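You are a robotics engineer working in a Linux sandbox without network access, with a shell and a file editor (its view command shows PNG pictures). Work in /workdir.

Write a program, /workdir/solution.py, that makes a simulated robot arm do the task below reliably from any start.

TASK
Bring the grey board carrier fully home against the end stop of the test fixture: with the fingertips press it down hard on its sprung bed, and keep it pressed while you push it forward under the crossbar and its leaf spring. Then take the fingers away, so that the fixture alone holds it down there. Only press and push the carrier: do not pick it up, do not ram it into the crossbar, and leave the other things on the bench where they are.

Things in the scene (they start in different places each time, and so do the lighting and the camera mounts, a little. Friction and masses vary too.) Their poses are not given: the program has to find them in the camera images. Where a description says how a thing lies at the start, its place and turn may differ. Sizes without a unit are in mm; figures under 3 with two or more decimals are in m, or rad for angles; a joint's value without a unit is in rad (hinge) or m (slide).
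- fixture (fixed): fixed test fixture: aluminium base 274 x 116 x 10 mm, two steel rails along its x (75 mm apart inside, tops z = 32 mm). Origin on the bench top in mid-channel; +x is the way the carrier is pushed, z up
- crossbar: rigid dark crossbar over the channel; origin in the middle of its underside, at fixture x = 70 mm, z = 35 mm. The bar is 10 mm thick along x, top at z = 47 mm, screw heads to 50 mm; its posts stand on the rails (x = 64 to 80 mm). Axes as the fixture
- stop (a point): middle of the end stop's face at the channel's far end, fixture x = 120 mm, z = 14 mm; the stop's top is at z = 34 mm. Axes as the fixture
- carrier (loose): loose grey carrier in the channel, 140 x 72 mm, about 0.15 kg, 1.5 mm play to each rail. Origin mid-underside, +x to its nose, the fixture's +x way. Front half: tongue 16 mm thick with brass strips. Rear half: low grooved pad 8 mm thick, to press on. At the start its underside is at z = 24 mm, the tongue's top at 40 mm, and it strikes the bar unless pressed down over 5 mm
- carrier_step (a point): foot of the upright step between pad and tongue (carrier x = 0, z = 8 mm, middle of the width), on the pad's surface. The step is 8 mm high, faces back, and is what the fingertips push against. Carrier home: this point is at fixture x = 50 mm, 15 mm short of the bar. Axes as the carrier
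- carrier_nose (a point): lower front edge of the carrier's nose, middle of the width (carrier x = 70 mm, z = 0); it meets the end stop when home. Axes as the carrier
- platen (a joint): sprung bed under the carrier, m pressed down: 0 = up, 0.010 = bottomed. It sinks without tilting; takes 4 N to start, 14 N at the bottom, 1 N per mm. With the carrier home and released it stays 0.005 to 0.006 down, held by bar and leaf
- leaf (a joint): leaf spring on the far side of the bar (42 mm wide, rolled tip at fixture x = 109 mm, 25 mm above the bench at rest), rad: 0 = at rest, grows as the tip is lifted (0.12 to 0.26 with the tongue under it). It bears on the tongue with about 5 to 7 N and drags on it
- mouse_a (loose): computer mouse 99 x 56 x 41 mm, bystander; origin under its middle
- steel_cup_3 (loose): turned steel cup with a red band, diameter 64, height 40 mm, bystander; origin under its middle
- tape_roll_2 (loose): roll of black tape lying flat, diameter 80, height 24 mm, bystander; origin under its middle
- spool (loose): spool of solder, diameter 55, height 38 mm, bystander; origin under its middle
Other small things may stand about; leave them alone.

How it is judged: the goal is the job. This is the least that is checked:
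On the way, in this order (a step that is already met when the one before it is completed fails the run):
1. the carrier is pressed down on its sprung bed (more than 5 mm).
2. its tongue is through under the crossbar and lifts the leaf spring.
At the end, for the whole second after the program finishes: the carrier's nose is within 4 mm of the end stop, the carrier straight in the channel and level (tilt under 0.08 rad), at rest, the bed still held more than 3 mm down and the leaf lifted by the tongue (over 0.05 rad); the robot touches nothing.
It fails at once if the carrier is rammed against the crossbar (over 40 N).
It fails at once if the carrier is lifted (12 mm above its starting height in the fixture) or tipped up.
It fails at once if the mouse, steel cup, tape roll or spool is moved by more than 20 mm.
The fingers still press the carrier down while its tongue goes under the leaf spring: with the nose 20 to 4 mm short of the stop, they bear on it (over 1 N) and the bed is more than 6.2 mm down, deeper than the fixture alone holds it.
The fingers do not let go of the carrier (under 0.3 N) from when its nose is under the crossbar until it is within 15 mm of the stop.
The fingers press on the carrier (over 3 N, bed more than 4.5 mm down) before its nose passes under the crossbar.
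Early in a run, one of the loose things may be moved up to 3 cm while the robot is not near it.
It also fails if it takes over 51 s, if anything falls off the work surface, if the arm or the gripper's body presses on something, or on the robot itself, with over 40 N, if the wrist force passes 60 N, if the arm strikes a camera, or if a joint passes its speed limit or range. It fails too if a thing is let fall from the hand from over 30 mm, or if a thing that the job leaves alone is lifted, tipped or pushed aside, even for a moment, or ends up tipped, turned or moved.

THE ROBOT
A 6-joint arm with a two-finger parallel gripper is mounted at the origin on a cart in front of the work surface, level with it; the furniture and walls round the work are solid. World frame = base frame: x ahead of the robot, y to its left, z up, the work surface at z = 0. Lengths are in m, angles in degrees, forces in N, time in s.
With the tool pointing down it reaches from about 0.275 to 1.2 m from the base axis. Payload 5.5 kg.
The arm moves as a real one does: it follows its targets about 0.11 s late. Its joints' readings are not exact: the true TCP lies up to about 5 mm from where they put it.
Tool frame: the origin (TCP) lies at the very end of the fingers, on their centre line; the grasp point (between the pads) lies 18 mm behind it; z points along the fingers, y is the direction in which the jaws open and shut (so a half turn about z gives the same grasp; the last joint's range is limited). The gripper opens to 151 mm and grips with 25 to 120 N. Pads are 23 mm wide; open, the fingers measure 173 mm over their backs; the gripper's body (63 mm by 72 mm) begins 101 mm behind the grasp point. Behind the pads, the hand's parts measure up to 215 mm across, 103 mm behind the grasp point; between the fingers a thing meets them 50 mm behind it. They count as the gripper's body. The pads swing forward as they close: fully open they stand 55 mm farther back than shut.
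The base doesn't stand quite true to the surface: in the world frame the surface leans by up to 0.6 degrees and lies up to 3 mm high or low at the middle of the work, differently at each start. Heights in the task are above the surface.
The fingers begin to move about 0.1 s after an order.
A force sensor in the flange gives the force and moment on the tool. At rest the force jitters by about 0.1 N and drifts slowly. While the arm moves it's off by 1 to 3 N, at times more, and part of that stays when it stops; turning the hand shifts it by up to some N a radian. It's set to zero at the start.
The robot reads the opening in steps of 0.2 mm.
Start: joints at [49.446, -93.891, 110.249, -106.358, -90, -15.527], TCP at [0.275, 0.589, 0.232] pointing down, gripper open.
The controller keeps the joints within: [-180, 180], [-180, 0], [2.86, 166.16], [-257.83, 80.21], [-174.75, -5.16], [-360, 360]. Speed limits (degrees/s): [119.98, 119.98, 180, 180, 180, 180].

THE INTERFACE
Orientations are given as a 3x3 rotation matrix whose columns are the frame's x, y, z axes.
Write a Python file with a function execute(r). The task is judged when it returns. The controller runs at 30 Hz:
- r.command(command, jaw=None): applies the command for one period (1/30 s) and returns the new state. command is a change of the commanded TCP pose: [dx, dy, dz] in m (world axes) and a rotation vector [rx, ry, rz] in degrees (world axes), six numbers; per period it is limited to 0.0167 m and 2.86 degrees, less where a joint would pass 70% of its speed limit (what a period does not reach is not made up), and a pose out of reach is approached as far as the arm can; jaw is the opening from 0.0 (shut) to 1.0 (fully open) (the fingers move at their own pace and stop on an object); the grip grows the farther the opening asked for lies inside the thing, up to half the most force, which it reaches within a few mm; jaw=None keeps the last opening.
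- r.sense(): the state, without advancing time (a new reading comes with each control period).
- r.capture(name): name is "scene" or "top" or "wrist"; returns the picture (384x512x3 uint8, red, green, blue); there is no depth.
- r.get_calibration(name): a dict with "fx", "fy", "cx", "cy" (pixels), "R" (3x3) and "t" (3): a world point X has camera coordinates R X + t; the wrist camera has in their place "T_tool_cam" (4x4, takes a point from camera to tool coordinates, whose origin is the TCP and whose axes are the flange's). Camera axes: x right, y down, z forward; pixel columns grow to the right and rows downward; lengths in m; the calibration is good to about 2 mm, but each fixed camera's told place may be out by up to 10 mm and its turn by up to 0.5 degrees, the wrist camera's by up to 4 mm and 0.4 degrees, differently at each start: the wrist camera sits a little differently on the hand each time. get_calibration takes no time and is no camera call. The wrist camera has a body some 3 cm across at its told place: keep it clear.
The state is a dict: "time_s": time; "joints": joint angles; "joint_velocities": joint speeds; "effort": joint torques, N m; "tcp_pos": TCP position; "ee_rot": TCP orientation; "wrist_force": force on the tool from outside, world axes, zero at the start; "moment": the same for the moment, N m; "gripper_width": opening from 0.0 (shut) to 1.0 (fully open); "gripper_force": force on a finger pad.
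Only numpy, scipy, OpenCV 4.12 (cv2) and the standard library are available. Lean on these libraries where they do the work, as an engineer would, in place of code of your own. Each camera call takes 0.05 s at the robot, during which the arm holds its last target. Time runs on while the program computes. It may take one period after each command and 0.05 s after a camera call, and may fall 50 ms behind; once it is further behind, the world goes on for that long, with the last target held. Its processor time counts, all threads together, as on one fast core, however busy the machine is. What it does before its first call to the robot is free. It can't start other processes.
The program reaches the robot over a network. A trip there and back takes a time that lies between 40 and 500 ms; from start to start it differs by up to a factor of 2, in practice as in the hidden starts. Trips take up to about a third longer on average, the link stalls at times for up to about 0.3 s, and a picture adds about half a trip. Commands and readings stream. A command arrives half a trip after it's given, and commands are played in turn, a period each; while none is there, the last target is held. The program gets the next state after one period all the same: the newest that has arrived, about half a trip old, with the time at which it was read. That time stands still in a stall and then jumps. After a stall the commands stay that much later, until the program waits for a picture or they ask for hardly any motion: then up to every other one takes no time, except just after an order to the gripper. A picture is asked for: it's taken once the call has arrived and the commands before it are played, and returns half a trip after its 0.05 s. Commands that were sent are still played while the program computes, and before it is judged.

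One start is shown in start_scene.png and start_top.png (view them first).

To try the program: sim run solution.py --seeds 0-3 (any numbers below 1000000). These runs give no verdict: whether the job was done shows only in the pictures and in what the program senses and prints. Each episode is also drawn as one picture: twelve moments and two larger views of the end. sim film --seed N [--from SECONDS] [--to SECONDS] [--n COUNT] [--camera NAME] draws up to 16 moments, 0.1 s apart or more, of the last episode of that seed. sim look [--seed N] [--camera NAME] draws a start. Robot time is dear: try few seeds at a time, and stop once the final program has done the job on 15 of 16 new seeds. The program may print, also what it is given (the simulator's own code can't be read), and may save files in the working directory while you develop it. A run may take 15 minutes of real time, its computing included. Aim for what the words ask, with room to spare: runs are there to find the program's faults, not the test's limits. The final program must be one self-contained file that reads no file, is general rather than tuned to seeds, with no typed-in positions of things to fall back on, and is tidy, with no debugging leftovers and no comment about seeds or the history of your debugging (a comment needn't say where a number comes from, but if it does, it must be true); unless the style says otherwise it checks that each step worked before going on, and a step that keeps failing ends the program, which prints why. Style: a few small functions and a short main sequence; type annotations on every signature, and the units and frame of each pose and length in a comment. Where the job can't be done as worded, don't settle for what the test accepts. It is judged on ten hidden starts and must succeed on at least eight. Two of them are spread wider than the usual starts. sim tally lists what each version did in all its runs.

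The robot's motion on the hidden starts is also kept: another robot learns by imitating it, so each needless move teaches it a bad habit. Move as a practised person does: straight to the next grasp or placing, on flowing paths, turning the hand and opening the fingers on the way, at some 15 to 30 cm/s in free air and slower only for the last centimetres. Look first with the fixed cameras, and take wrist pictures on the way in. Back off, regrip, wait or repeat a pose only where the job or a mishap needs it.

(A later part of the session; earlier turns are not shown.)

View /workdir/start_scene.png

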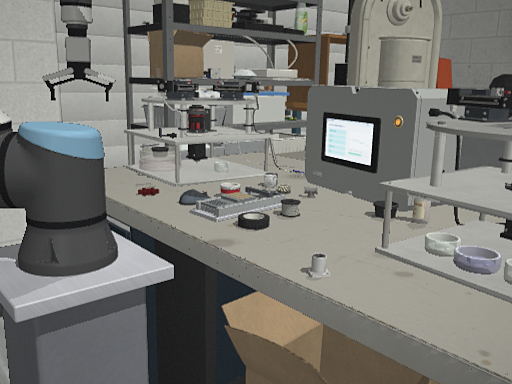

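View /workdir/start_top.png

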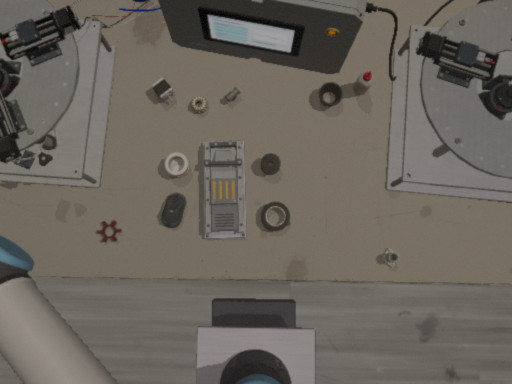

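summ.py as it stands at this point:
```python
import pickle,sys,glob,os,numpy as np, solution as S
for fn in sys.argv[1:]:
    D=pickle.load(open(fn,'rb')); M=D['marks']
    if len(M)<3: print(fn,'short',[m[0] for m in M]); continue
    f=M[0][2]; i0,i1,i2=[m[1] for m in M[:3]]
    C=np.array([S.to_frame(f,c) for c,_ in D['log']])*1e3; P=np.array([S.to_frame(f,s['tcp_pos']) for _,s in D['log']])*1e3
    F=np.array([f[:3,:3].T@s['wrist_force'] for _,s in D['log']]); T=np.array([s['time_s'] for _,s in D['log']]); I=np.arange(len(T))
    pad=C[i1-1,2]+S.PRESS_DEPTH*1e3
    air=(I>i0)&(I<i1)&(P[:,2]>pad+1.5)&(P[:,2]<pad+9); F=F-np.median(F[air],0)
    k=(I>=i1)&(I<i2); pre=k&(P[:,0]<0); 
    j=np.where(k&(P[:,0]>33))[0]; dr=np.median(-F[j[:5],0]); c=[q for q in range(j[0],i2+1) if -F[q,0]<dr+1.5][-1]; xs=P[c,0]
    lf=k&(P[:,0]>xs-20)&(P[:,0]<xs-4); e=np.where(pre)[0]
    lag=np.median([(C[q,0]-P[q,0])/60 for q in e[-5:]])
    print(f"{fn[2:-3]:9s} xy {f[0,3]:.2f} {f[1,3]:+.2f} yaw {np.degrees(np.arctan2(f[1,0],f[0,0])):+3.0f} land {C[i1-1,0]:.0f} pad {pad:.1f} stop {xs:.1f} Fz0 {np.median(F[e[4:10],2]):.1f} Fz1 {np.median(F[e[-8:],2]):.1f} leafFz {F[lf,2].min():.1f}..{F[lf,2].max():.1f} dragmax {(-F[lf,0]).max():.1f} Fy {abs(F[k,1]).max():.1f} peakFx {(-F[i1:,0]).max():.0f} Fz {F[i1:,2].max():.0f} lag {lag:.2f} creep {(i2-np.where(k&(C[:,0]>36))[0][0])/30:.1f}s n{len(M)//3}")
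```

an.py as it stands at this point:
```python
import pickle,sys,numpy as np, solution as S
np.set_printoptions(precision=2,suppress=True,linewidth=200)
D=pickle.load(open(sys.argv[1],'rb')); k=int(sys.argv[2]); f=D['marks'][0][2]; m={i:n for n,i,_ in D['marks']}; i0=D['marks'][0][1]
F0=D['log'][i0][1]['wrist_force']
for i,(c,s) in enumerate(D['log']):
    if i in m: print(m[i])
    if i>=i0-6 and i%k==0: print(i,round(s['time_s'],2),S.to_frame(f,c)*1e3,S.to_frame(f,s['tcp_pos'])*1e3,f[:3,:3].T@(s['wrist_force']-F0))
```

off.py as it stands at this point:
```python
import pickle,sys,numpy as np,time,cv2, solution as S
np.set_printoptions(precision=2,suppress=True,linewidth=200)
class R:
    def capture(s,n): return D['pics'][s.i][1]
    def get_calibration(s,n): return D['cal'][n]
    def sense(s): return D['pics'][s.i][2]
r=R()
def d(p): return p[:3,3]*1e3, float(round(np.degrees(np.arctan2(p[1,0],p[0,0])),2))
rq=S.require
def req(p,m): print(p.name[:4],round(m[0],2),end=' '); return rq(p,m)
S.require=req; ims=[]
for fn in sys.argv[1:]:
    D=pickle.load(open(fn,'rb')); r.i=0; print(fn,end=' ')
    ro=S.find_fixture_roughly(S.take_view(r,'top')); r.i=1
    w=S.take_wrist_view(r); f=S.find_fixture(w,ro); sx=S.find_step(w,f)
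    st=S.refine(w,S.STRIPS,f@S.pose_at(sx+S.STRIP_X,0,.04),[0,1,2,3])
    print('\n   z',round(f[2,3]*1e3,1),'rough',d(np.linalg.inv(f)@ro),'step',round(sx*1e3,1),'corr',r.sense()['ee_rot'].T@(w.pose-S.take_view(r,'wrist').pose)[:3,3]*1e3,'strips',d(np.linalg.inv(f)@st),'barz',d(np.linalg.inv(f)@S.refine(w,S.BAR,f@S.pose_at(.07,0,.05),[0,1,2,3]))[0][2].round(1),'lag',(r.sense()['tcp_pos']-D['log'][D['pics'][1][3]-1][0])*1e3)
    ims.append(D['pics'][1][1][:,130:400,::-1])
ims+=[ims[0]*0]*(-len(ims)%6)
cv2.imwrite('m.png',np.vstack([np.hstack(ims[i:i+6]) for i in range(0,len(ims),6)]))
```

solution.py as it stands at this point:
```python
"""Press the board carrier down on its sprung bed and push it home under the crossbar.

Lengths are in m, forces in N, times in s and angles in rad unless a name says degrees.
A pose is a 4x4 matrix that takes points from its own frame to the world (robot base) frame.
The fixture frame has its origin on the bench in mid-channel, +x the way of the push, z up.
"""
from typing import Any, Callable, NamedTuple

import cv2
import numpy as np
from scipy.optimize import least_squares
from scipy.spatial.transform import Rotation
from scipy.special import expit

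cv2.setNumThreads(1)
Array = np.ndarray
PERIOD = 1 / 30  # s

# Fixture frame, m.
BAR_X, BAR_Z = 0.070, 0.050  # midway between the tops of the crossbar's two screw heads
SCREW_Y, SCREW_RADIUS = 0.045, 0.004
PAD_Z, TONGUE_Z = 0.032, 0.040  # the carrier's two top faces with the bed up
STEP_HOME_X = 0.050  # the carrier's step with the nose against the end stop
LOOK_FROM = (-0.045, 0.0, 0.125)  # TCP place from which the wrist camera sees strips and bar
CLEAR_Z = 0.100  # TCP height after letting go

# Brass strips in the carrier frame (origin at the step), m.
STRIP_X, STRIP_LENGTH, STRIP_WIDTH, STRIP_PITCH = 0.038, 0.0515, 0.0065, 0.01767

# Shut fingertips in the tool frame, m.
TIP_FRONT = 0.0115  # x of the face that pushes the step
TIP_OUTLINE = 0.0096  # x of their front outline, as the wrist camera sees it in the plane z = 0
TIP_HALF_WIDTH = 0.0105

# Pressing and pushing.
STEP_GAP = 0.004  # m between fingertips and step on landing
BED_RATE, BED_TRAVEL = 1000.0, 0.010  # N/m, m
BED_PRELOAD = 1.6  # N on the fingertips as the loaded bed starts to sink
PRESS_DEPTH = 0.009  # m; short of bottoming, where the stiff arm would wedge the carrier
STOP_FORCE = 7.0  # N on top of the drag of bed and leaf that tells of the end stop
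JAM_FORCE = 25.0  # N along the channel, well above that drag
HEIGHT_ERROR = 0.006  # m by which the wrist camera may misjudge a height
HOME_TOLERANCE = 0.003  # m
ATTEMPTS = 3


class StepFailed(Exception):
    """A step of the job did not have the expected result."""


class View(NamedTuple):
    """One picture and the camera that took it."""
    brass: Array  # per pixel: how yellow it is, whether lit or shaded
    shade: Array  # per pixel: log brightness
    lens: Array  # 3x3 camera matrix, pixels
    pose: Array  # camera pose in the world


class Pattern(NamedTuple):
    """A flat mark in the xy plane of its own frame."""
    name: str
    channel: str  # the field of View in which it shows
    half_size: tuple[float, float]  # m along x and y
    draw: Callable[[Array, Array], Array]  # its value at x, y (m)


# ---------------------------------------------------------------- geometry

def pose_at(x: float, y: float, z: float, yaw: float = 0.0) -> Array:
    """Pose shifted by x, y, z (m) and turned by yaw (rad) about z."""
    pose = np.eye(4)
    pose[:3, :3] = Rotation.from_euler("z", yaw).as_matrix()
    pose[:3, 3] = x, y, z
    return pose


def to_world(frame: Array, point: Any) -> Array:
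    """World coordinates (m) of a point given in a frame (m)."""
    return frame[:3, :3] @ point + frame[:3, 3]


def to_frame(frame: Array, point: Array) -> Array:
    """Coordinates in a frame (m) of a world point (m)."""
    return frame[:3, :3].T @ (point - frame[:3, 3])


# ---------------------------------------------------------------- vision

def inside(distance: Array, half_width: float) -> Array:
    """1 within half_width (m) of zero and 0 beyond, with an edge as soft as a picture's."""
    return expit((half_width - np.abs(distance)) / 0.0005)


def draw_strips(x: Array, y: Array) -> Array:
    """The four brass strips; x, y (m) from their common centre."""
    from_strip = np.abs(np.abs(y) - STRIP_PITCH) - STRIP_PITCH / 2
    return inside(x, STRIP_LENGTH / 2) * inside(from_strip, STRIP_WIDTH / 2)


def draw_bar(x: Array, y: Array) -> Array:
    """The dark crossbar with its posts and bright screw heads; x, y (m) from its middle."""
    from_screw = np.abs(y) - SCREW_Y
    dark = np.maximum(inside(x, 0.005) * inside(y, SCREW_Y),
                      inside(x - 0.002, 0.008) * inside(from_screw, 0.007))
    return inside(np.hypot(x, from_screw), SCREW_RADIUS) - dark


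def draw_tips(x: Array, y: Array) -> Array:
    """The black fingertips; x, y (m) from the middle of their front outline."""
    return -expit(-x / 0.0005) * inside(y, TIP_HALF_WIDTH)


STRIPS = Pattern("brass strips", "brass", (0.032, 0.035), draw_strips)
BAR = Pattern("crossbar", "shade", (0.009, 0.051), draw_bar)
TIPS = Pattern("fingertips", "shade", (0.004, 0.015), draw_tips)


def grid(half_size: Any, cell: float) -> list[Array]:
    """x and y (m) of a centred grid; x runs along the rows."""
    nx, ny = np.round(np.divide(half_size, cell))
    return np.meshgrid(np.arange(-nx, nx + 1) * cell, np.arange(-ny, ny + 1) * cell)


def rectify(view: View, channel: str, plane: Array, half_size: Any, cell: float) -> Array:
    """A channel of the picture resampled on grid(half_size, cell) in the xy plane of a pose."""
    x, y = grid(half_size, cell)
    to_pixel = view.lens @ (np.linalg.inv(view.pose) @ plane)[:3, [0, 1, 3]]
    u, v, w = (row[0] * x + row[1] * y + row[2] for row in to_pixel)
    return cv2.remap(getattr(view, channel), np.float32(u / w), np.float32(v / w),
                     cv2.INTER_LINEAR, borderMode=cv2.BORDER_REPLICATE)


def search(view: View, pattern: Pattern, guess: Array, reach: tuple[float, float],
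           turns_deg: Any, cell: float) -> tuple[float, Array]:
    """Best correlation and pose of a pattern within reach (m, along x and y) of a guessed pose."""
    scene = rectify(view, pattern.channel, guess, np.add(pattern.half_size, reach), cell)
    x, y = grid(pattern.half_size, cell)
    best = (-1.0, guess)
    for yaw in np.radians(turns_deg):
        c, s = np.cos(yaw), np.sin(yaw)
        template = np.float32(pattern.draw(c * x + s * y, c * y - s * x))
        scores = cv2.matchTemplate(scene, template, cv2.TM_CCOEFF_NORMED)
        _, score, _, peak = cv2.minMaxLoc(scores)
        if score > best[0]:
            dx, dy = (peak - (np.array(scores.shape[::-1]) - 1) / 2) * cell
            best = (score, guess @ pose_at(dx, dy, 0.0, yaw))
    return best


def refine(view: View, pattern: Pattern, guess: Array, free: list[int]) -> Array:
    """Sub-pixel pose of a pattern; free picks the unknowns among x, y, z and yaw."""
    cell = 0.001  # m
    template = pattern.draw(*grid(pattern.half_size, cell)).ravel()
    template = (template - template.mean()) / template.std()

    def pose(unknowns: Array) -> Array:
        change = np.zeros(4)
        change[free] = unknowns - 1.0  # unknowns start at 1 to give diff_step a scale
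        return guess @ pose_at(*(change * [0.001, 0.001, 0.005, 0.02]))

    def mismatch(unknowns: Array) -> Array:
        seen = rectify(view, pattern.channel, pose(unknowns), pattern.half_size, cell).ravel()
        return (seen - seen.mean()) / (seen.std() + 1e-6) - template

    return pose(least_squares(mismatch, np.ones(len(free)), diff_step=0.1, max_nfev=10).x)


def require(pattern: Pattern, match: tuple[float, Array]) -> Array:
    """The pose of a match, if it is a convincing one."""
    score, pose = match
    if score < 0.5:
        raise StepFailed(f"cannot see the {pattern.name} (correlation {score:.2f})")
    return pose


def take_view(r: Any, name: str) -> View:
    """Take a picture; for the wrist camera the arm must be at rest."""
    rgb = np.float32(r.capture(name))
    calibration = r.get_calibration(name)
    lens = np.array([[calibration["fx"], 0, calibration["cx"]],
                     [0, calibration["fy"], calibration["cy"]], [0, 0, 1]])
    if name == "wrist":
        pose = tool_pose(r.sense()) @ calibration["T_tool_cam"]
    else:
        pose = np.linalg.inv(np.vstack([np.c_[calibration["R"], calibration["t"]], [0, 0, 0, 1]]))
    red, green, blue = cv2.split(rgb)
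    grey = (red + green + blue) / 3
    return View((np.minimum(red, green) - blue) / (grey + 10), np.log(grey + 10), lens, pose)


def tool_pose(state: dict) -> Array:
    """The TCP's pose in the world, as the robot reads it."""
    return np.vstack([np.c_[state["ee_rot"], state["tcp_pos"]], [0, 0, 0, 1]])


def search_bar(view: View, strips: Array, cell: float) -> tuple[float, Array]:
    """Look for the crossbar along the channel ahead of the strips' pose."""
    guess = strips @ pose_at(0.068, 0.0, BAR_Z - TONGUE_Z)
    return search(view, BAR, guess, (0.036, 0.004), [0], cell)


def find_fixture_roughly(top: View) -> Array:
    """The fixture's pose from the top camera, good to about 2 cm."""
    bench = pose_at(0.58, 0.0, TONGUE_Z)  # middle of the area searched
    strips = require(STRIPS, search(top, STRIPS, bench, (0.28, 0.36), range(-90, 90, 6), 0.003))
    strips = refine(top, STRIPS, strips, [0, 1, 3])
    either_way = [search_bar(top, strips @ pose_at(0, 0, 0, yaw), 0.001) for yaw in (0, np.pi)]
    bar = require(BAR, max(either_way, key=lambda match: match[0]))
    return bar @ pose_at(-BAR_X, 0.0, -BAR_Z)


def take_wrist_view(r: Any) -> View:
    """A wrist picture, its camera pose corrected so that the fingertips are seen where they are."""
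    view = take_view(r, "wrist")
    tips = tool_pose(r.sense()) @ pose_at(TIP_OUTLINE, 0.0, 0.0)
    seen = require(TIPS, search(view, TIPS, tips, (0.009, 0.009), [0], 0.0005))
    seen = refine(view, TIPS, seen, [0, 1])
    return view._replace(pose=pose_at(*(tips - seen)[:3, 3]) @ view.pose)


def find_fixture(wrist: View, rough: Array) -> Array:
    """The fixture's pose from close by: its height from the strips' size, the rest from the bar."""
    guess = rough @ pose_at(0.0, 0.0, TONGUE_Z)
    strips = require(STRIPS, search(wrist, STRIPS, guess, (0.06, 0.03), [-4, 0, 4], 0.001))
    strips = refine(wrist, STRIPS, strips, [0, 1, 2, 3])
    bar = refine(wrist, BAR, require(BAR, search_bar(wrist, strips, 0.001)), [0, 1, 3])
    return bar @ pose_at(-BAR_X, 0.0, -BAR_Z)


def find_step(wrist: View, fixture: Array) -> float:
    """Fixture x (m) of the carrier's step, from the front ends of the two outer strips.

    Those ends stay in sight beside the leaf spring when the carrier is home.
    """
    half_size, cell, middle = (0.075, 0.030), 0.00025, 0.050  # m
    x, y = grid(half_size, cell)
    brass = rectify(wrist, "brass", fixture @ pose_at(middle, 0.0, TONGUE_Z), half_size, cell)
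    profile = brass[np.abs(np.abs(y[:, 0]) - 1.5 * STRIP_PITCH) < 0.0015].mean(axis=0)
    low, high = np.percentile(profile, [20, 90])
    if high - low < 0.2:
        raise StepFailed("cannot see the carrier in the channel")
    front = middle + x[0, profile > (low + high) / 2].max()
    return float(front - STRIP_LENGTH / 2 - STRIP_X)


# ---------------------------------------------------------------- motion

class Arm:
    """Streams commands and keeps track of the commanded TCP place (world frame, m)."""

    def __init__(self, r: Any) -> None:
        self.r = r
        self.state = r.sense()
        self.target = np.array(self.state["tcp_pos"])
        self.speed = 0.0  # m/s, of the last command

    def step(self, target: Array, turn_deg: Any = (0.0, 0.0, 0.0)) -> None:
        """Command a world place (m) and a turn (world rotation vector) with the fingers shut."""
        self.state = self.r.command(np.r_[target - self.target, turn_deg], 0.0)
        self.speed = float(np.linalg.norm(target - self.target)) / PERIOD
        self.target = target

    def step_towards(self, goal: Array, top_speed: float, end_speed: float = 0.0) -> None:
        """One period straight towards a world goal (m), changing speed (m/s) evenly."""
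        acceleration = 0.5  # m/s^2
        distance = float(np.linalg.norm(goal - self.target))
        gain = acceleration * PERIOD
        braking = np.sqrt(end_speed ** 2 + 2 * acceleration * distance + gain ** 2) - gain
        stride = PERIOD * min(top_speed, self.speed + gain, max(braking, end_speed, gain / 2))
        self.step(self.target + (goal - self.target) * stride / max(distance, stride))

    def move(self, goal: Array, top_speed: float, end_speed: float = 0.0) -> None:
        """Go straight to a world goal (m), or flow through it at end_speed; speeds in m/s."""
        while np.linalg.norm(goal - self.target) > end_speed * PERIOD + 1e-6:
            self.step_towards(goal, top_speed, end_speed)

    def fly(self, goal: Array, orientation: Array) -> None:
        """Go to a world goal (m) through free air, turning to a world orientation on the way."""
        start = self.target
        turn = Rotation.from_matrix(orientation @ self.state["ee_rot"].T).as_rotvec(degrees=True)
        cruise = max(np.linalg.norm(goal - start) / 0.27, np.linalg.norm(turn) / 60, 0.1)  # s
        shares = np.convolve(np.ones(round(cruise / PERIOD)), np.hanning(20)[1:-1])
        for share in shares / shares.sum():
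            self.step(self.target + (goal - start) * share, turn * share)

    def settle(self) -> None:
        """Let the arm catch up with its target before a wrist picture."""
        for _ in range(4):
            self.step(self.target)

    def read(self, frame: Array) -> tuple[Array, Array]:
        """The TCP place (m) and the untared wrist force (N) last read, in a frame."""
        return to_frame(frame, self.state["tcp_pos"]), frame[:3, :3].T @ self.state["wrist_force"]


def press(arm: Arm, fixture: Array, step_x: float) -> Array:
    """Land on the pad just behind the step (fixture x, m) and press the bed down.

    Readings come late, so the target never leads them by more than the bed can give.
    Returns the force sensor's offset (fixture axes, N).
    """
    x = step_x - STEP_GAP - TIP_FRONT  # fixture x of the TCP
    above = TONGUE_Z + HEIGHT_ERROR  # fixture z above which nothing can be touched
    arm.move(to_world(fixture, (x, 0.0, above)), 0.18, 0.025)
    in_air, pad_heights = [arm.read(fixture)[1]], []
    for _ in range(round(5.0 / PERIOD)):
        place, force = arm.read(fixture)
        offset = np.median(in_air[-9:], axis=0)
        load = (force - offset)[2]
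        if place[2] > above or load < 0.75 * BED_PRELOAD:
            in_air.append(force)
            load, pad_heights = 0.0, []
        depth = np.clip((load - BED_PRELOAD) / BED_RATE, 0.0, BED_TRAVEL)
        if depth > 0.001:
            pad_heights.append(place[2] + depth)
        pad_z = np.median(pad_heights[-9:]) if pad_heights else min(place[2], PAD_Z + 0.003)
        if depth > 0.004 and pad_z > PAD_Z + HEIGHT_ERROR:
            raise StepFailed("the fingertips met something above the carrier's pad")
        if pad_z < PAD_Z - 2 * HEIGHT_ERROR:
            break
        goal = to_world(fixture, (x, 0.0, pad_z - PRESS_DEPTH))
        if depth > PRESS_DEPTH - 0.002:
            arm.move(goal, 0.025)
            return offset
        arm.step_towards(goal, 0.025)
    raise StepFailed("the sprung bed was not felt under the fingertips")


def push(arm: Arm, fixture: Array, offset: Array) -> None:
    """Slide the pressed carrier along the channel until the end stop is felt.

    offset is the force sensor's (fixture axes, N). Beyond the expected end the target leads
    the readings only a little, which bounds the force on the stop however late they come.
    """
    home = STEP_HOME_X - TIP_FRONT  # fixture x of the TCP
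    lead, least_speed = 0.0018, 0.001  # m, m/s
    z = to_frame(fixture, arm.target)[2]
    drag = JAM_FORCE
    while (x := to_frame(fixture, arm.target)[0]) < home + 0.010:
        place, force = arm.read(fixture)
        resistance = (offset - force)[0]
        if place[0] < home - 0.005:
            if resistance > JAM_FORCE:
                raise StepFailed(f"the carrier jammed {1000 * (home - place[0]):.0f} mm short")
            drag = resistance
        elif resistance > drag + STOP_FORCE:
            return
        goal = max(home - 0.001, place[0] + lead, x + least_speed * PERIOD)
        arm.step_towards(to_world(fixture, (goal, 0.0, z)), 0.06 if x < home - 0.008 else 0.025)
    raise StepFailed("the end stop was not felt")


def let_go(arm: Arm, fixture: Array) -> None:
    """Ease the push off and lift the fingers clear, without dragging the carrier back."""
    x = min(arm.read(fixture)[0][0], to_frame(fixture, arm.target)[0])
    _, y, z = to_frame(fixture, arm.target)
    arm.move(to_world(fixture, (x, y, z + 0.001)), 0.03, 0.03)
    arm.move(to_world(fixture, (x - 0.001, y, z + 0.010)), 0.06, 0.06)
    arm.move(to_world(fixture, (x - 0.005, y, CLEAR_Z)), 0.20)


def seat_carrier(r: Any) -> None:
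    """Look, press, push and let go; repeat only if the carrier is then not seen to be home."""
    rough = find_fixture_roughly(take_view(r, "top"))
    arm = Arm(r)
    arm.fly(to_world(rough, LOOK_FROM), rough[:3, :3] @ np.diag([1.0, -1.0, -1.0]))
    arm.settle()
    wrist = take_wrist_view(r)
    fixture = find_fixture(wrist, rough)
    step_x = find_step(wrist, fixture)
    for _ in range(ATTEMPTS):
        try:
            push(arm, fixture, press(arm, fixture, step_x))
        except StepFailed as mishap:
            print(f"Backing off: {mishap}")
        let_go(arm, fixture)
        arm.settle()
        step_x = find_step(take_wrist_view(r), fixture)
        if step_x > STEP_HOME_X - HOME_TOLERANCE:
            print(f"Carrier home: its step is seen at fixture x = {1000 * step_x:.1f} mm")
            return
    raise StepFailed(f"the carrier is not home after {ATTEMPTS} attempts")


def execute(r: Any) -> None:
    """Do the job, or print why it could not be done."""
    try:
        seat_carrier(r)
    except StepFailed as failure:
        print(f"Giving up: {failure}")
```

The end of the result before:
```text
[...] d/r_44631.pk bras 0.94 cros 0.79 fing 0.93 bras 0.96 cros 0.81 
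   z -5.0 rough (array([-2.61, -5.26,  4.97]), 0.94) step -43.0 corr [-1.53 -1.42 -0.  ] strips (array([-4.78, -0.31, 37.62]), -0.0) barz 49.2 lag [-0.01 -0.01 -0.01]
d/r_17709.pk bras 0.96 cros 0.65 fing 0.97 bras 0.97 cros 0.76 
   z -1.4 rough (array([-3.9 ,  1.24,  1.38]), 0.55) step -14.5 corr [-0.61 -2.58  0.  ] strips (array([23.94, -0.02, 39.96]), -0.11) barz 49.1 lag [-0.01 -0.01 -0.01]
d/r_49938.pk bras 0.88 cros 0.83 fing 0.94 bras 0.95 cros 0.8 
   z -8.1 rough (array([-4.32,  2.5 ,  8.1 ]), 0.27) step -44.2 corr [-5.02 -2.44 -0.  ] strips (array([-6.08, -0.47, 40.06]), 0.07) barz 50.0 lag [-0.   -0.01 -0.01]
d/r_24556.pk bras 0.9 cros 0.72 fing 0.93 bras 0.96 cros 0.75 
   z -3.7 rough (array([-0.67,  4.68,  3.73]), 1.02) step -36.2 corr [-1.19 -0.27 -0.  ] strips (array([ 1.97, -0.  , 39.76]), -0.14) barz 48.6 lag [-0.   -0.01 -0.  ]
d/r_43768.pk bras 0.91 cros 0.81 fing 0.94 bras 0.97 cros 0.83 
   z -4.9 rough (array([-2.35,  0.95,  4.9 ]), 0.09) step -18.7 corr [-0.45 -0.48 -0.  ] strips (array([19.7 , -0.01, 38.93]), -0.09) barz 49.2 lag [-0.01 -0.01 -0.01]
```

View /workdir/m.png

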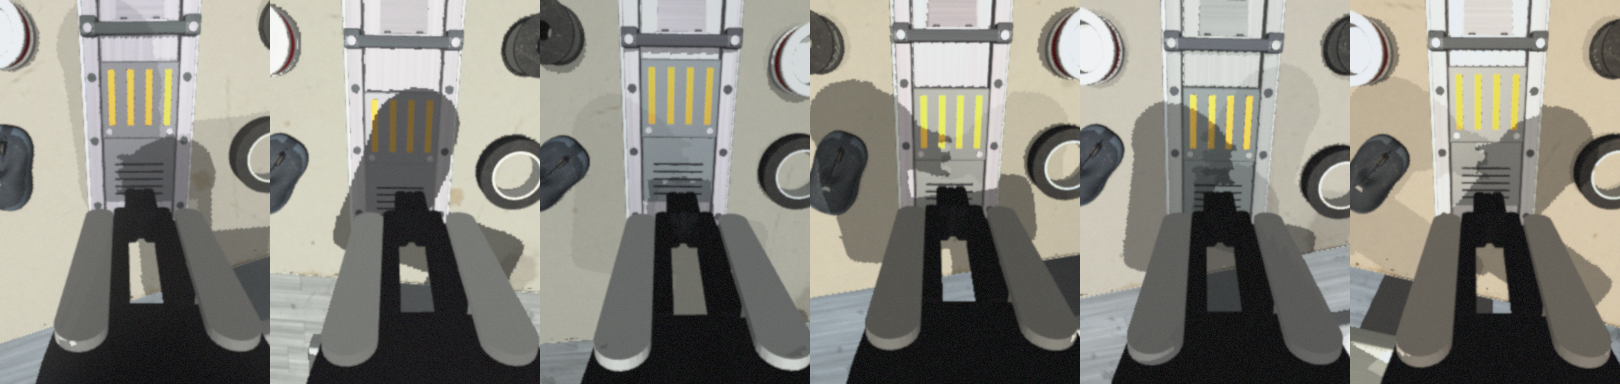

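```bash
cd /workdir; python - <<'E'
s=open('solution.py').read()
s=s.replace("0.038, 0.0515, 0.0065, 0.01767","0.0375, 0.0505, 0.0065, 0.052 / 3")
s=s.replace('''    return pose(least_squares(mismatch, np.ones(len(free)), diff_step=0.1, max_nfev=10).x)
''','''    def slopes(unknowns: Array) -> Array:
        steps = 0.25 * np.eye(len(free))  # wide, as remap rounds to 1/32 pixel
        return np.transpose([mismatch(unknowns + d) - mismatch(unknowns - d) for d in steps]) / 0.5

    return pose(least_squares(mismatch, np.zeros(len(free)), slopes, "", max_nfev=12).x)
'''.replace('slopes, "", ','slopes, method="lm", '))
s=s.replace("unknowns - 1.0  # unknowns start at 1 to give diff_step a scale","unknowns  # scaled so that 1 moves the pattern's edges about a pixel")
s=s.replace("[0.001, 0.001, 0.005, 0.02]","[0.001, 0.001, 0.008, 0.03]")
open('solution.py','w').write(s)
o=open('off.py').read()
o=o.replace("    ims.append(","""    P=np.array([S.to_frame(f,s['tcp_pos']) for _,s in D['log']])*1e3; F=np.array([f[:3,:3].T@s['wrist_force'] for _,s in D['log']]); I=np.arange(len(P)); i0,i1=D['marks'][0][1],D['marks'][1][1]
    k=(I>i0)&(I<=i1); F=F-np.median(F[k&(P[:,2]>42)&(P[:,2]<70)],0); c=k&(F[:,2]>3)&(P[:,2]<42); pad=np.median(P[c,2]+F[c,2]-1.6); xs=np.nan
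    if D['marks'][1][0]=='push':
        i2=D['marks'][2][1]; j=np.where((I>i1)&(I<i2)&(P[:,0]>33))[0]; dr=np.median(-F[j[:5],0]); xs=P[[q for q in range(j[0],i2+1) if -F[q,0]<dr+1.5][-1],0]
    fin=S.find_step(S.take_wrist_view(r),f)*1e3 if (setattr(r,'i',len(D['pics'])-1) or 1) else 0
    print('   PAD err %.1f world %.1f STOP %.1f final %.1f'%(pad-32,pad-32+f[2,3]*1e3,xs,fin))
    ims.append(""")
open('off.py','w').write(o)
E
time python off.py $(ls -tr d/r_*)
```

```text
d/r_52122.pk bras 0.94 cros 0.77 fing 0.88 bras 0.98 cros 0.75 
   z -0.3 rough (array([-10.43,   1.68,   0.33]), -0.39) step -24.5 corr [-3.5 -2.  -0. ] strips (array([13.18, -0.18, 39.98]), -0.03) barz 43.9 lag [ 0.   -0.01 -0.  ]
fing 0.88    PAD err 4.1 world 3.8 STOP nan final -24.5
d/r_44631.pk bras 0.95 cros 0.8 fing 0.93 bras 0.98 cros 0.81 
   z -1.9 rough (array([-2.55, -4.2 ,  1.89]), 0.27) step -41.5 corr [-1.5  -1.49 -0.  ] strips (array([-3.74, -0.07, 39.99]), -0.08) barz 45.7 lag [-0.01 -0.01 -0.01]
fing 0.93    PAD err -0.7 world -2.6 STOP 38.8 final 51.5
d/r_17709.pk bras 0.97 cros 0.65 fing 0.97 bras 0.97 cros 0.74 
   z 4.5 rough (array([-3.51,  1.27, -4.45]), 0.42) step -13.0 corr [-0.64 -2.62 -0.  ] strips (array([24.92,  0.25, 40.04]), -0.11) barz 43.7 lag [-0.01 -0.01 -0.01]
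fing 0.93    PAD err -0.6 world 3.9 STOP 38.6 final 51.5
d/r_49938.pk bras 0.9 cros 0.83 fing 0.94 bras 0.97 cros 0.78 
   z -2.1 rough (array([-4.03,  2.45,  2.07]), 0.18) step -42.5 corr [-4.89 -2.41 -0.  ] strips (array([-4.75, -0.21, 40.  ]), -0.05) barz 43.6 lag [-0.   -0.01 -0.01]
fing 0.95    PAD err 3.5 world 1.5 STOP nan final -43.5
d/r_24556.pk bras 0.92 cros 0.72 fing 0.93 bras 0.98 cros 0.73 
   z 1.7 rough (array([-0.2 ,  5.51, -1.75]), 0.25) step -34.5 corr [-1.14 -0.26 -0.  ] strips (array([ 3.19,  0.01, 40.  ]), -0.03) barz 41.9 lag [-0.   -0.01 -0.  ]
fing 0.87    PAD err 0.6 world 2.3 STOP 39.2 final 51.5
d/r_43768.pk bras 0.92 cros 0.82 fing 0.94 bras 0.99 cros 0.8 
   z -0.1 rough (array([-2.19,  1.83,  0.15]), 0.12) step -17.2 corr [-0.36 -0.41  0.  ] strips (array([20.57, -0.01, 40.01]), -0.01) barz 44.1 lag [-0.01 -0.01 -0.01]
fing 0.92    PAD err 1.5 world 1.3 STOP 39.4 final 51.5

real	0m1.197s
user	0m1.690s
sys	0m0.100s
```

```bash
cd /workdir; python - <<'E'
s=open('solution.py').read()
s=s.replace("0.0375, 0.0505","0.0385, 0.0505").replace("SCREW_RADIUS = 0.045","SCREW_RADIUS = 0.046")
s=s.replace("if pad_heights else min(place[2], PAD_Z + 0.003)","if pad_heights else min(place[2], above)")
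s=s.replace("pad_z > PAD_Z + HEIGHT_ERROR:","pad_z > TONGUE_Z - 0.001:")
s=s.replace("HEIGHT_ERROR = 0.006","HEIGHT_ERROR = 0.005").replace("PRESS_DEPTH = 0.009 ","PRESS_DEPTH = 0.0088 ")
s=s.replace("(x, 0.0, above)), 0.18, 0.025)","(x, 0.0, above)), 0.18, 0.022)").replace("arm.move(goal, 0.025)","arm.move(goal, 0.022)").replace("arm.step_towards(goal, 0.025)","arm.step_towards(goal, 0.022)")
s=s.replace('''        arm.step_towards(to_world(fixture, (goal, 0.0, z)), 0.06 if x < home - 0.008 else 0.025)
''','''        ease = 0.0008 if x > home - 0.0015 else 0.0  # m; the stop's push-back bends the arm down
        speed = np.interp(home - x, [0.002, 0.020], [0.015, 0.06])  # m/s
        arm.step_towards(to_world(fixture, (goal, 0.0, z + ease)), speed)
''')
open('solution.py','w').write(s)
E
mkdir -p old; mv d/r_* old; cat solution.py wrap.txt > dev.py; (sim run dev.py --seeds 3-5;  sim run dev.py --seeds 9-12) | grep -v drawn; python summ.py $(ls -tr d/r_*); python off.py $(ls -tr d/r_*)
```

```text
seed 3: ran (11.62 s)
  peaks (forces smoothed over 0.04 s; joint_speed as a share of its limit): {'wrist_N': 33.27, 'joint_speed': 0.3}
  printed:
    Carrier home: its step is seen at fixture x = 50.0 mm
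    d/r_44631.pk
seed 4: ran (12.87 s)
  peaks (forces smoothed over 0.04 s; joint_speed as a share of its limit): {'wrist_N': 16.72, 'joint_speed': 0.3}
  printed:
    Carrier home: its step is seen at fixture x = 50.8 mm
    d/r_52122.pk
seed 5: ran (11.28 s)
  peaks (forces smoothed over 0.04 s; joint_speed as a share of its limit): {'wrist_N': 17.36, 'joint_speed': 0.29}
  printed:
    Carrier home: its step is seen at fixture x = 50.0 mm
    d/r_49938.pk
3 run
seed 9: ran (12.29 s)
  peaks (forces smoothed over 0.04 s; joint_speed as a share of its limit): {'wrist_N': 17.4, 'joint_speed': 0.32}
  printed:
    Carrier home: its step is seen at fixture x = 50.2 mm
    d/r_55069.pk
seed 10: ran (11.63 s)
  peaks (forces smoothed over 0.04 s; joint_speed as a share of its limit): {'wrist_N': 16.72, 'joint_speed': 0.28}
  printed:
    Carrier home: its step is seen at fixture x = 50.0 mm
    d/r_37847.pk
seed 11: ran (12.2 s)
  peaks (forces smoothed over 0.04 s; joint_speed as a share of its limit): {'wrist_N': 16.4, 'joint_speed': 0.29}
  printed:
    Carrier home: its step is seen at fixture x = 50.2 mm
    d/r_38323.pk
seed 12: ran (11.88 s)
  peaks (forces smoothed over 0.04 s; joint_speed as a share of its limit): {'wrist_N': 29.0, 'joint_speed': 0.27}
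  printed:
    Carrier home: its step is seen at fixture x = 50.0 mm
    d/r_27115.pk
4 run
r_49938   xy 0.48 +0.13 yaw -11 land -59 pad 35.1 stop 39.3 Fz0 9.5 Fz1 9.0 leafFz 4.6..5.3 dragmax 7.8 Fy 1.2 peakFx 15 Fz 10 lag 0.30 creep 1.5s n1
r_44631   xy 0.49 +0.05 yaw  +4 land -58 pad 30.5 stop 39.3 Fz0 9.9 Fz1 10.1 leafFz 11.4..13.4 dragmax 8.2 Fy 1.3 peakFx 24 Fz 24 lag 0.35 creep 1.3s n1
r_52122   xy 0.51 +0.02 yaw -22 land -41 pad 36.0 stop 41.3 Fz0 9.9 Fz1 9.3 leafFz 3.5..5.9 dragmax 7.2 Fy 0.9 peakFx 15 Fz 10 lag 0.41 creep 2.4s n1
r_27115   xy 0.48 +0.19 yaw -17 land -50 pad 28.9 stop 38.7 Fz0 10.0 Fz1 10.3 leafFz 12.8..16.0 dragmax 11.0 Fy 1.9 peakFx 21 Fz 20 lag 0.42 creep 1.5s n1
r_37847   xy 0.54 -0.02 yaw -18 land -44 pad 34.4 stop 39.6 Fz0 9.9 Fz1 9.7 leafFz 4.8..6.2 dragmax 6.7 Fy 0.7 peakFx 15 Fz 10 lag 0.35 creep 1.4s n1
r_38323   xy 0.53 -0.02 yaw -25 land -56 pad 33.9 stop 39.9 Fz0 9.6 Fz1 9.6 leafFz 5.0..6.2 dragmax 7.1 Fy 1.2 peakFx 15 Fz 10 lag 0.35 creep 1.7s n1
r_55069   xy 0.49 -0.06 yaw +14 land -38 pad 32.0 stop 38.9 Fz0 9.6 Fz1 9.2 leafFz 4.5..5.5 dragmax 7.6 Fy 2.1 peakFx 16 Fz 10 lag 0.42 creep 1.6s n1
d/r_49938.pk bras 0.9 cros 0.81 fing 0.94 bras 0.97 cros 0.76 
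   z -2.1 rough (array([-4.03,  2.58,  2.14]), 0.16) step -43.5 corr [-4.88 -2.41  0.  ] strips (array([-4.79, -0.07, 39.99]), -0.03) barz 39.7 lag [-0.   -0.01 -0.01]
fing 0.94    PAD err 3.5 world 1.3 STOP 39.3 final 50.0
d/r_44631.pk bras 0.95 cros 0.78 fing 0.93 bras 0.98 cros 0.78 
   z -1.6 rough (array([-2.55, -4.41,  1.6 ]), 0.33) step -42.2 corr [-1.5  -1.45  0.  ] strips (array([-3.65, -0.31, 40.  ]), -0.01) barz 40.9 lag [-0.   -0.01  0.  ]
fing 0.94    PAD err -1.1 world -2.7 STOP 39.3 final 50.0
d/r_52122.pk bras 0.94 cros 0.76 fing 0.9 bras 0.99 cros 0.72 
   z -0.4 rough (array([-11.49,   1.  ,   0.43]), -0.45) step -25.5 corr [-3.32 -1.82 -0.  ] strips (array([13.29, -0.09, 39.98]), -0.08) barz 42.4 lag [ 0.   -0.01 -0.  ]
fing 0.89    PAD err 4.3 world 3.9 STOP 41.3 final 50.8
d/r_27115.pk bras 0.95 cros 0.79 fing 0.93 bras 0.99 cros 0.77 
   z 2.9 rough (array([-5.72,  8.08, -2.94]), 0.25) step -34.0 corr [-2.09 -0.53  0.  ] strips (array([ 4.84,  0.01, 40.  ]), 0.01) barz 43.4 lag [-0. -0. -0.]
fing 0.93    PAD err -2.1 world 0.9 STOP 38.7 final 50.0
d/r_37847.pk bras 0.96 cros 0.76 fing 0.96 bras 0.99 cros 0.76 
   z -1.0 rough (array([-5.36,  8.05,  0.98]), 0.11) step -29.0 corr [ 0.12  1.49 -0.  ] strips (array([ 9.67, -0.04, 40.  ]), -0.02) barz 42.0 lag [-0.02 -0.   -0.02]
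fing 0.93    PAD err 3.3 world 2.3 STOP 39.6 final 50.0
d/r_38323.pk bras 0.97 cros 0.66 fing 0.95 bras 0.98 cros 0.7 
   z -3.7 rough (array([-14.98,  -3.84,   3.7 ]), 0.71) step -40.0 corr [ 1.5 -3.   0. ] strips (array([-1.17,  0.03, 39.99]), 0.17) barz 40.7 lag [-0.01 -0.01 -0.01]
fing 0.96    PAD err 2.3 world -1.4 STOP 39.9 final 50.2
d/r_55069.pk bras 0.95 cros 0.61 fing 0.84 bras 0.98 cros 0.64 
   z 0.3 rough (array([ 8.62,  9.33, -0.29]), 0.08) step -22.5 corr [-1.57 -3.07  0.  ] strips (array([16.28,  0.11, 40.02]), 0.08) barz 41.2 lag [-0.   -0.01 -0.  ]
fing 0.87    PAD err 0.5 world 0.8 STOP 38.9 final 50.2
```

```bash
cd /workdir; python an.py d/r_44631.pk 2 | sed -n 25,95p; echo; python an.py d/r_27115.pk 2 | sed -n 22,95p
```

```text
126 4.83 [-57.75  -0.    32.59] [-57.72  -0.01  40.5 ] [0.13 0.42 0.43]
128 4.93 [-57.75  -0.    31.27] [-57.74  -0.01  38.12] [ 0.32 -0.12 -0.07]
130 4.99 [-57.75  -0.    29.81] [-57.75  -0.    37.01] [-0.26 -0.09  0.04]
132 5.08 [-57.75  -0.    28.34] [-57.74   0.    35.19] [ 0.67 -0.59  0.51]
134 5.15 [-57.75  -0.    26.87] [-57.76   0.    33.85] [ 0.46 -0.16  0.08]
136 5.22 [-57.75  -0.    25.41] [-57.76   0.01  32.71] [ 0.14 -0.26  0.18]
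138 5.25 [-57.75  -0.    23.94] [-57.74   0.    32.1 ] [ 0.37 -0.29  0.42]
140 5.3 [-57.75  -0.    23.11] [-57.73  -0.01  31.11] [ 0.32 -0.04  0.64]
142 5.41 [-57.75  -0.    22.21] [-57.68  -0.02  28.98] [-1.01  0.17  3.73]
144 5.47 [-57.75  -0.    22.09] [-57.67  -0.03  27.73] [-1.54  0.59  4.74]
146 5.54 [-57.75  -0.    21.97] [-57.61  -0.05  26.15] [-1.47  0.45  5.82]
148 5.61 [-57.75  -0.    21.77] [-57.55  -0.08  24.83] [-1.95  0.6   7.52]
150 5.67 [-57.75  -0.    21.73] [-57.5   -0.09  23.79] [-2.17  0.56  8.88]
push
152 5.75 [-56.04  -0.    21.73] [-57.47  -0.1   22.86] [-2.33  0.93  9.59]
154 5.83 [-52.36  -0.    21.73] [-57.46  -0.11  22.44] [-2.76  1.02  9.93]
156 5.88 [-48.36  -0.    21.73] [-57.43  -0.12  22.27] [-2.75  1.09  9.99]
158 5.95 [-44.36  -0.    21.73] [-57.39  -0.13  22.17] [-2.77  0.76 10.14]
160 6.0 [-40.36   0.    21.73] [-57.2   -0.14  22.12] [-3.95  0.25 10.03]
162 6.07 [-36.36   0.    21.73] [-55.83  -0.15  22.04] [-4.11 -0.28 10.3 ]
164 6.15 [-32.36   0.    21.73] [-51.9   -0.19  22.11] [-3.74 -0.32  9.91]
166 6.21 [-28.36   0.    21.73] [-48.54  -0.22  22.15] [-3.7  -0.79 10.34]
168 6.25 [-24.36   0.    21.73] [-46.07  -0.23  22.16] [-3.63  0.11 10.34]
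170 6.32 [-20.36   0.    21.73] [-42.08  -0.23  22.16] [-3.65  0.18  9.75]
172 6.4 [-16.36   0.    21.73] [-37.08  -0.23  22.16] [-3.02  0.36  9.51]
174 6.46 [-12.36   0.    21.73] [-33.58  -0.23  22.16] [-3.08 -0.39 10.2 ]
176 6.53 [-8.36  0.   21.73] [-29.58  -0.22  22.16] [-4.07 -0.06  9.9 ]
178 6.59 [-4.36  0.   21.73] [-25.58  -0.22  22.17] [-3.12  0.04 10.88]
180 6.67 [-0.36  0.   21.73] [-20.58  -0.22  22.17] [-3.46  0.26 10.33]
182 6.73 [ 3.64  0.   21.73] [-17.08  -0.22  22.17] [-3.14  0.15 10.33]
184 6.81 [ 7.64  0.   21.73] [-12.58  -0.22  22.17] [-3.37  0.01 10.25]
186 6.87 [11.64  0.   21.73] [-9.07 -0.22 22.18] [-3.32 -0.19  9.91]
188 6.94 [15.64  0.   21.73] [-4.58 -0.21 22.17] [-3.56 -0.07 10.25]
190 7.0 [19.64  0.   21.73] [-1.07 -0.21 22.18] [-3.1  -0.33 10.56]
192 7.06 [23.3   0.   21.73] [ 2.43 -0.21 22.18] [-3.08 -0.34 10.64]
194 7.09 [26.36  0.   21.73] [ 4.43 -0.21 22.18] [-2.81 -0.24 10.58]
196 7.16 [28.94  0.   21.73] [ 8.43 -0.21 22.18] [-3.48 -0.27 10.32]
198 7.27 [31.11 -0.   21.73] [14.74 -0.17 22.06] [-4.8  -0.27  8.92]
200 7.32 [32.93 -0.   21.73] [17.6  -0.14 21.99] [-6.18 -0.43  7.16]
202 7.37 [34.46 -0.   21.73] [20.23 -0.11 21.86] [-7.78 -0.12 12.65]
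204 7.45 [35.74 -0.   21.73] [24.51 -0.12 21.89] [-7.86  0.05 12.09]
206 7.55 [36.82 -0.   21.73] [28.55 -0.15 21.99] [-7.08 -0.34 12.2 ]
208 7.62 [37.42 -0.   22.21] [30.41 -0.15 21.99] [-6.72 -0.19 12.33]
210 7.69 [37.52 -0.   22.53] [32.47 -0.15 22.01] [-6.58 -0.25 11.76]
212 7.76 [37.59 -0.   22.53] [34.06 -0.16 22.03] [-6.69 -0.15 12.02]
214 7.82 [37.65 -0.   22.53] [35.27 -0.16 22.03] [-6.51 -0.47 12.36]
216 7.88 [37.72 -0.   22.53] [36.31 -0.16 22.04] [-6.37 -0.44 12.56]
218 7.92 [38.3   0.   22.53] [36.94 -0.15 22.14] [-4.72 -0.69  7.07]
220 8.01 [38.92  0.   22.53] [37.26 -0.1  22.42] [-4.64 -0.76  5.9 ]
222 8.08 [39.16 -0.   22.53] [37.4  -0.08 22.53] [-4.6  -0.83  5.73]
224 8.15 [39.24  0.   22.53] [37.47 -0.08 22.53] [-4.77 -0.78  5.74]
226 8.21 [39.35 -0.   22.53] [37.67 -0.06 22.53] [-5.17 -0.81  5.53]
228 8.28 [39.63 -0.   22.53] [38.05 -0.04 22.53] [-5.09 -0.19  5.81]
230 8.32 [39.96 -0.   22.53] [38.4  -0.04 22.53] [-4.74 -0.4   5.7 ]
232 8.41 [40.48  0.   22.53] [38.83 -0.03 22.52] [-4.52 -0.63  5.84]
234 8.48 [40.74 -0.   22.53] [39.01 -0.03 22.52] [-4.8  -0.35  5.74]
236 8.56 [40.94  0.   22.53] [39.27 -0.02 22.52] [-5.59 -0.23  5.92]
238 8.61 [41.12  0.   22.53] [39.33 -0.02 22.44] [-7.46 -0.49  6.62]
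240 8.68 [41.2   0.   22.53] [39.45  0.03 22.3 ] [-9.99 -0.28  7.72]
242 8.72 [41.29  0.   22.53] [39.52  0.03 22.2 ] [-13.46  -0.37  12.11]
let_go
244 8.81 [40.81  0.   22.82] [39.59  0.02 22.17] [-17.92  -0.38  16.85]
246 8.88 [39.71 -0.   24.85] [39.65  0.02 22.14] [-21.1   -0.28  20.37]
248 8.94 [39.12 -0.   28.8 ] [39.67  0.02 22.13] [-22.35  -0.02  22.  ]
250 8.99 [38.67  0.   33.33] [39.69  0.02 22.12] [-23.35   0.03  23.16]
252 9.06 [38.25 -0.   40.1 ] [39.68  0.01 22.14] [-22.17  -0.02  21.13]
254 9.12 [37.7  -0.   49.08] [39.39  0.03 22.53] [-5.65 -1.64  1.64]
256 9.21 [37.01 -0.   60.28] [39.2   0.03 25.14] [-1.86 -0.54  0.05]
258 9.28 [36.29 -0.   71.96] [38.98  0.04 28.41] [ 0.25 -0.12 -0.25]
260 9.34 [35.7  -0.   81.54] [38.63  0.04 31.84] [-0.25 -0.34 -0.81]
262 9.42 [35.24 -0.   89.03] [38.09  0.06 38.52] [-0.46  0.23 -0.8 ]

102 4.34 [-49.5    0.    36.44] [-49.73   0.04  45.96] [-0.26  0.27 -0.57]
104 4.42 [-49.5   -0.    35.98] [-49.61  -0.02  43.97] [-0.09 -0.28  0.17]
106 4.45 [-49.5   -0.    34.79] [-49.57  -0.02  43.21] [-0.18 -0.37  0.63]
108 4.52 [-49.5   -0.    33.94] [-49.53  -0.01  41.74] [-0.23 -0.42  0.39]
110 4.61 [-49.5   -0.    32.63] [-49.51  -0.01  39.73] [-0.35 -0.41  0.19]
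112 4.67 [-49.5   -0.    31.16] [-49.5    0.    38.28] [-0.24 -0.05  0.02]
114 4.74 [-49.5  -0.   29.7] [-49.54  -0.02  37.02] [-0.23 -0.21  0.05]
116 4.81 [-49.5   -0.    28.25] [-49.54  -0.02  36.23] [-0.13 -0.38  0.28]
118 4.88 [-49.5   -0.    27.23] [-49.5    0.    35.26] [-0.45 -0.46  0.3 ]
120 4.95 [-49.5   -0.    26.21] [-49.49   0.    34.3 ] [-0.29 -0.13  0.69]
122 5.0 [-49.5   -0.    25.35] [-49.48   0.01  33.44] [ 0.24 -0.54  0.52]
124 5.07 [-49.5   -0.    24.28] [-49.48   0.01  32.1 ] [-0.13 -0.61  0.44]
126 5.13 [-49.5   -0.    22.98] [-49.49   0.01  30.65] [-0.2 -0.6  0.2]
128 5.22 [-49.5   -0.    21.58] [-49.47   0.01  28.9 ] [-0.97 -0.69  2.26]
130 5.28 [-49.5   -0.    20.11] [-49.45   0.02  27.75] [-1.18 -0.94  3.49]
132 5.33 [-49.5   -0.    20.25] [-49.44   0.02  26.97] [-1.72 -1.27  3.86]
134 5.41 [-49.5   -0.    20.05] [-49.43   0.03  25.92] [-2.25 -1.3   5.16]
136 5.47 [-49.5   -0.    20.17] [-49.41   0.03  24.95] [-3.29 -1.87  6.53]
138 5.54 [-49.5   -0.    20.28] [-49.38   0.04  23.81] [-3.01 -1.59  7.42]
140 5.59 [-49.5   -0.    20.19] [-49.34   0.06  22.85] [-3.07 -2.07  8.1 ]
142 5.6 [-49.5   -0.    20.19] [-49.33   0.06  22.69] [-3.35 -2.18  8.14]
144 5.67 [-49.5   -0.    20.17] [-49.31   0.07  21.38] [-3.12 -1.97  8.36]
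push
146 5.8 [-48.85  -0.    20.08] [-49.3    0.07  20.5 ] [-4.08 -2.14 10.24]
148 5.85 [-45.89  -0.    20.08] [-49.29   0.07  20.45] [-4.12 -2.39 10.26]
150 5.95 [-41.89  -0.    20.08] [-49.3    0.08  20.53] [-4.14 -2.24 10.14]
152 6.02 [-37.89  -0.    20.08] [-49.26   0.09  20.56] [-3.94 -1.89 10.39]
154 6.08 [-33.89  -0.    20.08] [-49.24   0.1   20.51] [-4.16 -2.03 10.34]
156 6.12 [-29.89  -0.    20.08] [-49.06   0.11  20.44] [-4.81 -1.44 10.58]
158 6.19 [-25.89  -0.    20.08] [-47.62   0.18  20.38] [-5.79 -0.44 10.59]
160 6.28 [-21.89  -0.    20.08] [-44.26   0.24  20.45] [-5.55 -0.48 10.54]
162 6.34 [-17.89  -0.    20.08] [-41.85   0.22  20.36] [-5.   -0.4  10.09]
164 6.41 [-13.89  -0.    20.08] [-38.21   0.24  20.41] [-4.31 -0.64  9.79]
166 6.46 [-9.89 -0.   20.08] [-35.26   0.24  20.44] [-4.12 -0.59  9.86]
168 6.55 [-5.89 -0.   20.08] [-29.78   0.25  20.44] [-5.51 -0.59 10.03]
170 6.62 [-1.89 -0.   20.08] [-25.77   0.24  20.45] [-4.43 -0.19 10.32]
172 6.68 [ 2.11 -0.   20.08] [-21.98   0.24  20.47] [-4.27 -0.61 10.92]
174 6.75 [ 6.11 -0.   20.08] [-18.84   0.23  20.44] [-4.82 -0.22 11.38]
176 6.82 [10.11 -0.   20.08] [-15.2    0.23  20.43] [-4.65 -0.52 10.57]
178 6.88 [14.11 -0.   20.08] [-11.26   0.23  20.45] [-5.03 -0.15 10.32]
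180 6.95 [18.11 -0.   20.08] [-7.27  0.24 20.45] [-4.25  0.54 10.34]
182 7.02 [21.98 -0.   20.08] [-3.27  0.24 20.46] [-4.45 -0.19 10.64]
184 7.03 [25.25 -0.   20.08] [-2.77  0.23 20.46] [-4.55 -0.3  10.58]
186 7.13 [28.01 -0.   20.08] [ 3.73  0.24 20.46] [-5.13 -0.6  11.1 ]
188 7.21 [30.32 -0.   20.08] [ 8.23  0.23 20.47] [-5.15 -0.69 11.02]
190 7.28 [32.27 -0.   20.08] [11.98  0.23 20.49] [-5.43 -0.65  9.07]
192 7.34 [33.9   0.   20.08] [15.6   0.2  20.34] [-5.3  -0.93  9.89]
194 7.35 [35.28 -0.   20.08] [16.07  0.19 20.33] [-5.33 -0.51 10.21]
196 7.4 [36.43 -0.   20.08] [18.65  0.17 20.19] [-10.98  -0.67  16.11]
198 7.53 [37.35  0.   20.08] [25.42  0.23 20.25] [-10.36  -0.38  15.28]
200 7.62 [37.49 -0.   20.84] [28.7   0.24 20.26] [-11.12  -0.45  16.31]
202 7.67 [37.56 -0.   20.88] [30.43  0.24 20.29] [-8.7  -0.7  13.15]
204 7.73 [37.63  0.   20.88] [32.37  0.23 20.3 ] [-8.9  -0.66 13.65]
206 7.82 [37.69 -0.   20.88] [34.34  0.23 20.31] [-8.99 -0.1  13.69]
208 7.88 [37.76 -0.   20.88] [35.62  0.23 20.31] [-8.54 -0.4  13.7 ]
210 7.95 [37.96 -0.   20.88] [36.62  0.22 20.37] [-7.61 -0.2  10.85]
212 8.01 [38.59 -0.   20.88] [36.96  0.17 20.55] [-5.9   0.37  6.45]
214 8.07 [38.86 -0.   20.88] [37.12  0.15 20.74] [-6.29  0.25  6.27]
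216 8.15 [38.97 -0.   20.88] [37.2   0.14 20.8 ] [-6.26  0.26  6.26]
218 8.22 [39.04 -0.   20.88] [37.28  0.13 20.8 ] [-6.09  0.36  5.92]
220 8.28 [39.13 -0.   20.88] [37.43  0.12 20.8 ] [-6.45 -0.03  6.18]
222 8.29 [39.26 -0.   20.88] [37.46  0.12 20.79] [-6.46 -0.07  6.12]
224 8.36 [39.44 -0.   20.88] [37.87  0.1  20.78] [-6.4  -0.35  5.99]
226 8.47 [39.98  0.   20.88] [38.39  0.08 20.78] [-6.05 -0.29  5.91]
228 8.53 [40.24  0.   20.88] [38.51  0.07 20.78] [-6.2  -0.21  5.91]
230 8.59 [40.35 -0.   20.88] [38.58  0.07 20.77] [-6.72 -0.21  5.89]
232 8.68 [40.42 -0.   20.88] [38.59  0.07 20.73] [-7.48 -0.12  6.28]
234 8.72 [40.48 -0.   20.88] [38.61  0.07 20.72] [-7.75 -0.09  6.56]
236 8.78 [40.55 -0.   20.88] [38.62  0.06 20.68] [-8.52 -0.31  6.85]
238 8.85 [40.62  0.   20.88] [38.72  0.06 20.61] [-10.92  -0.2    7.87]
240 8.93 [40.68 -0.   20.88] [38.85  0.07 20.46] [-16.17  -0.5   13.77]
let_go
242 9.0 [39.29 -0.   21.64] [38.89  0.08 20.44] [-18.12  -0.73  16.12]
244 9.07 [38.74 -0.   25.15] [38.92  0.09 20.44] [-19.42  -0.64  17.58]
```

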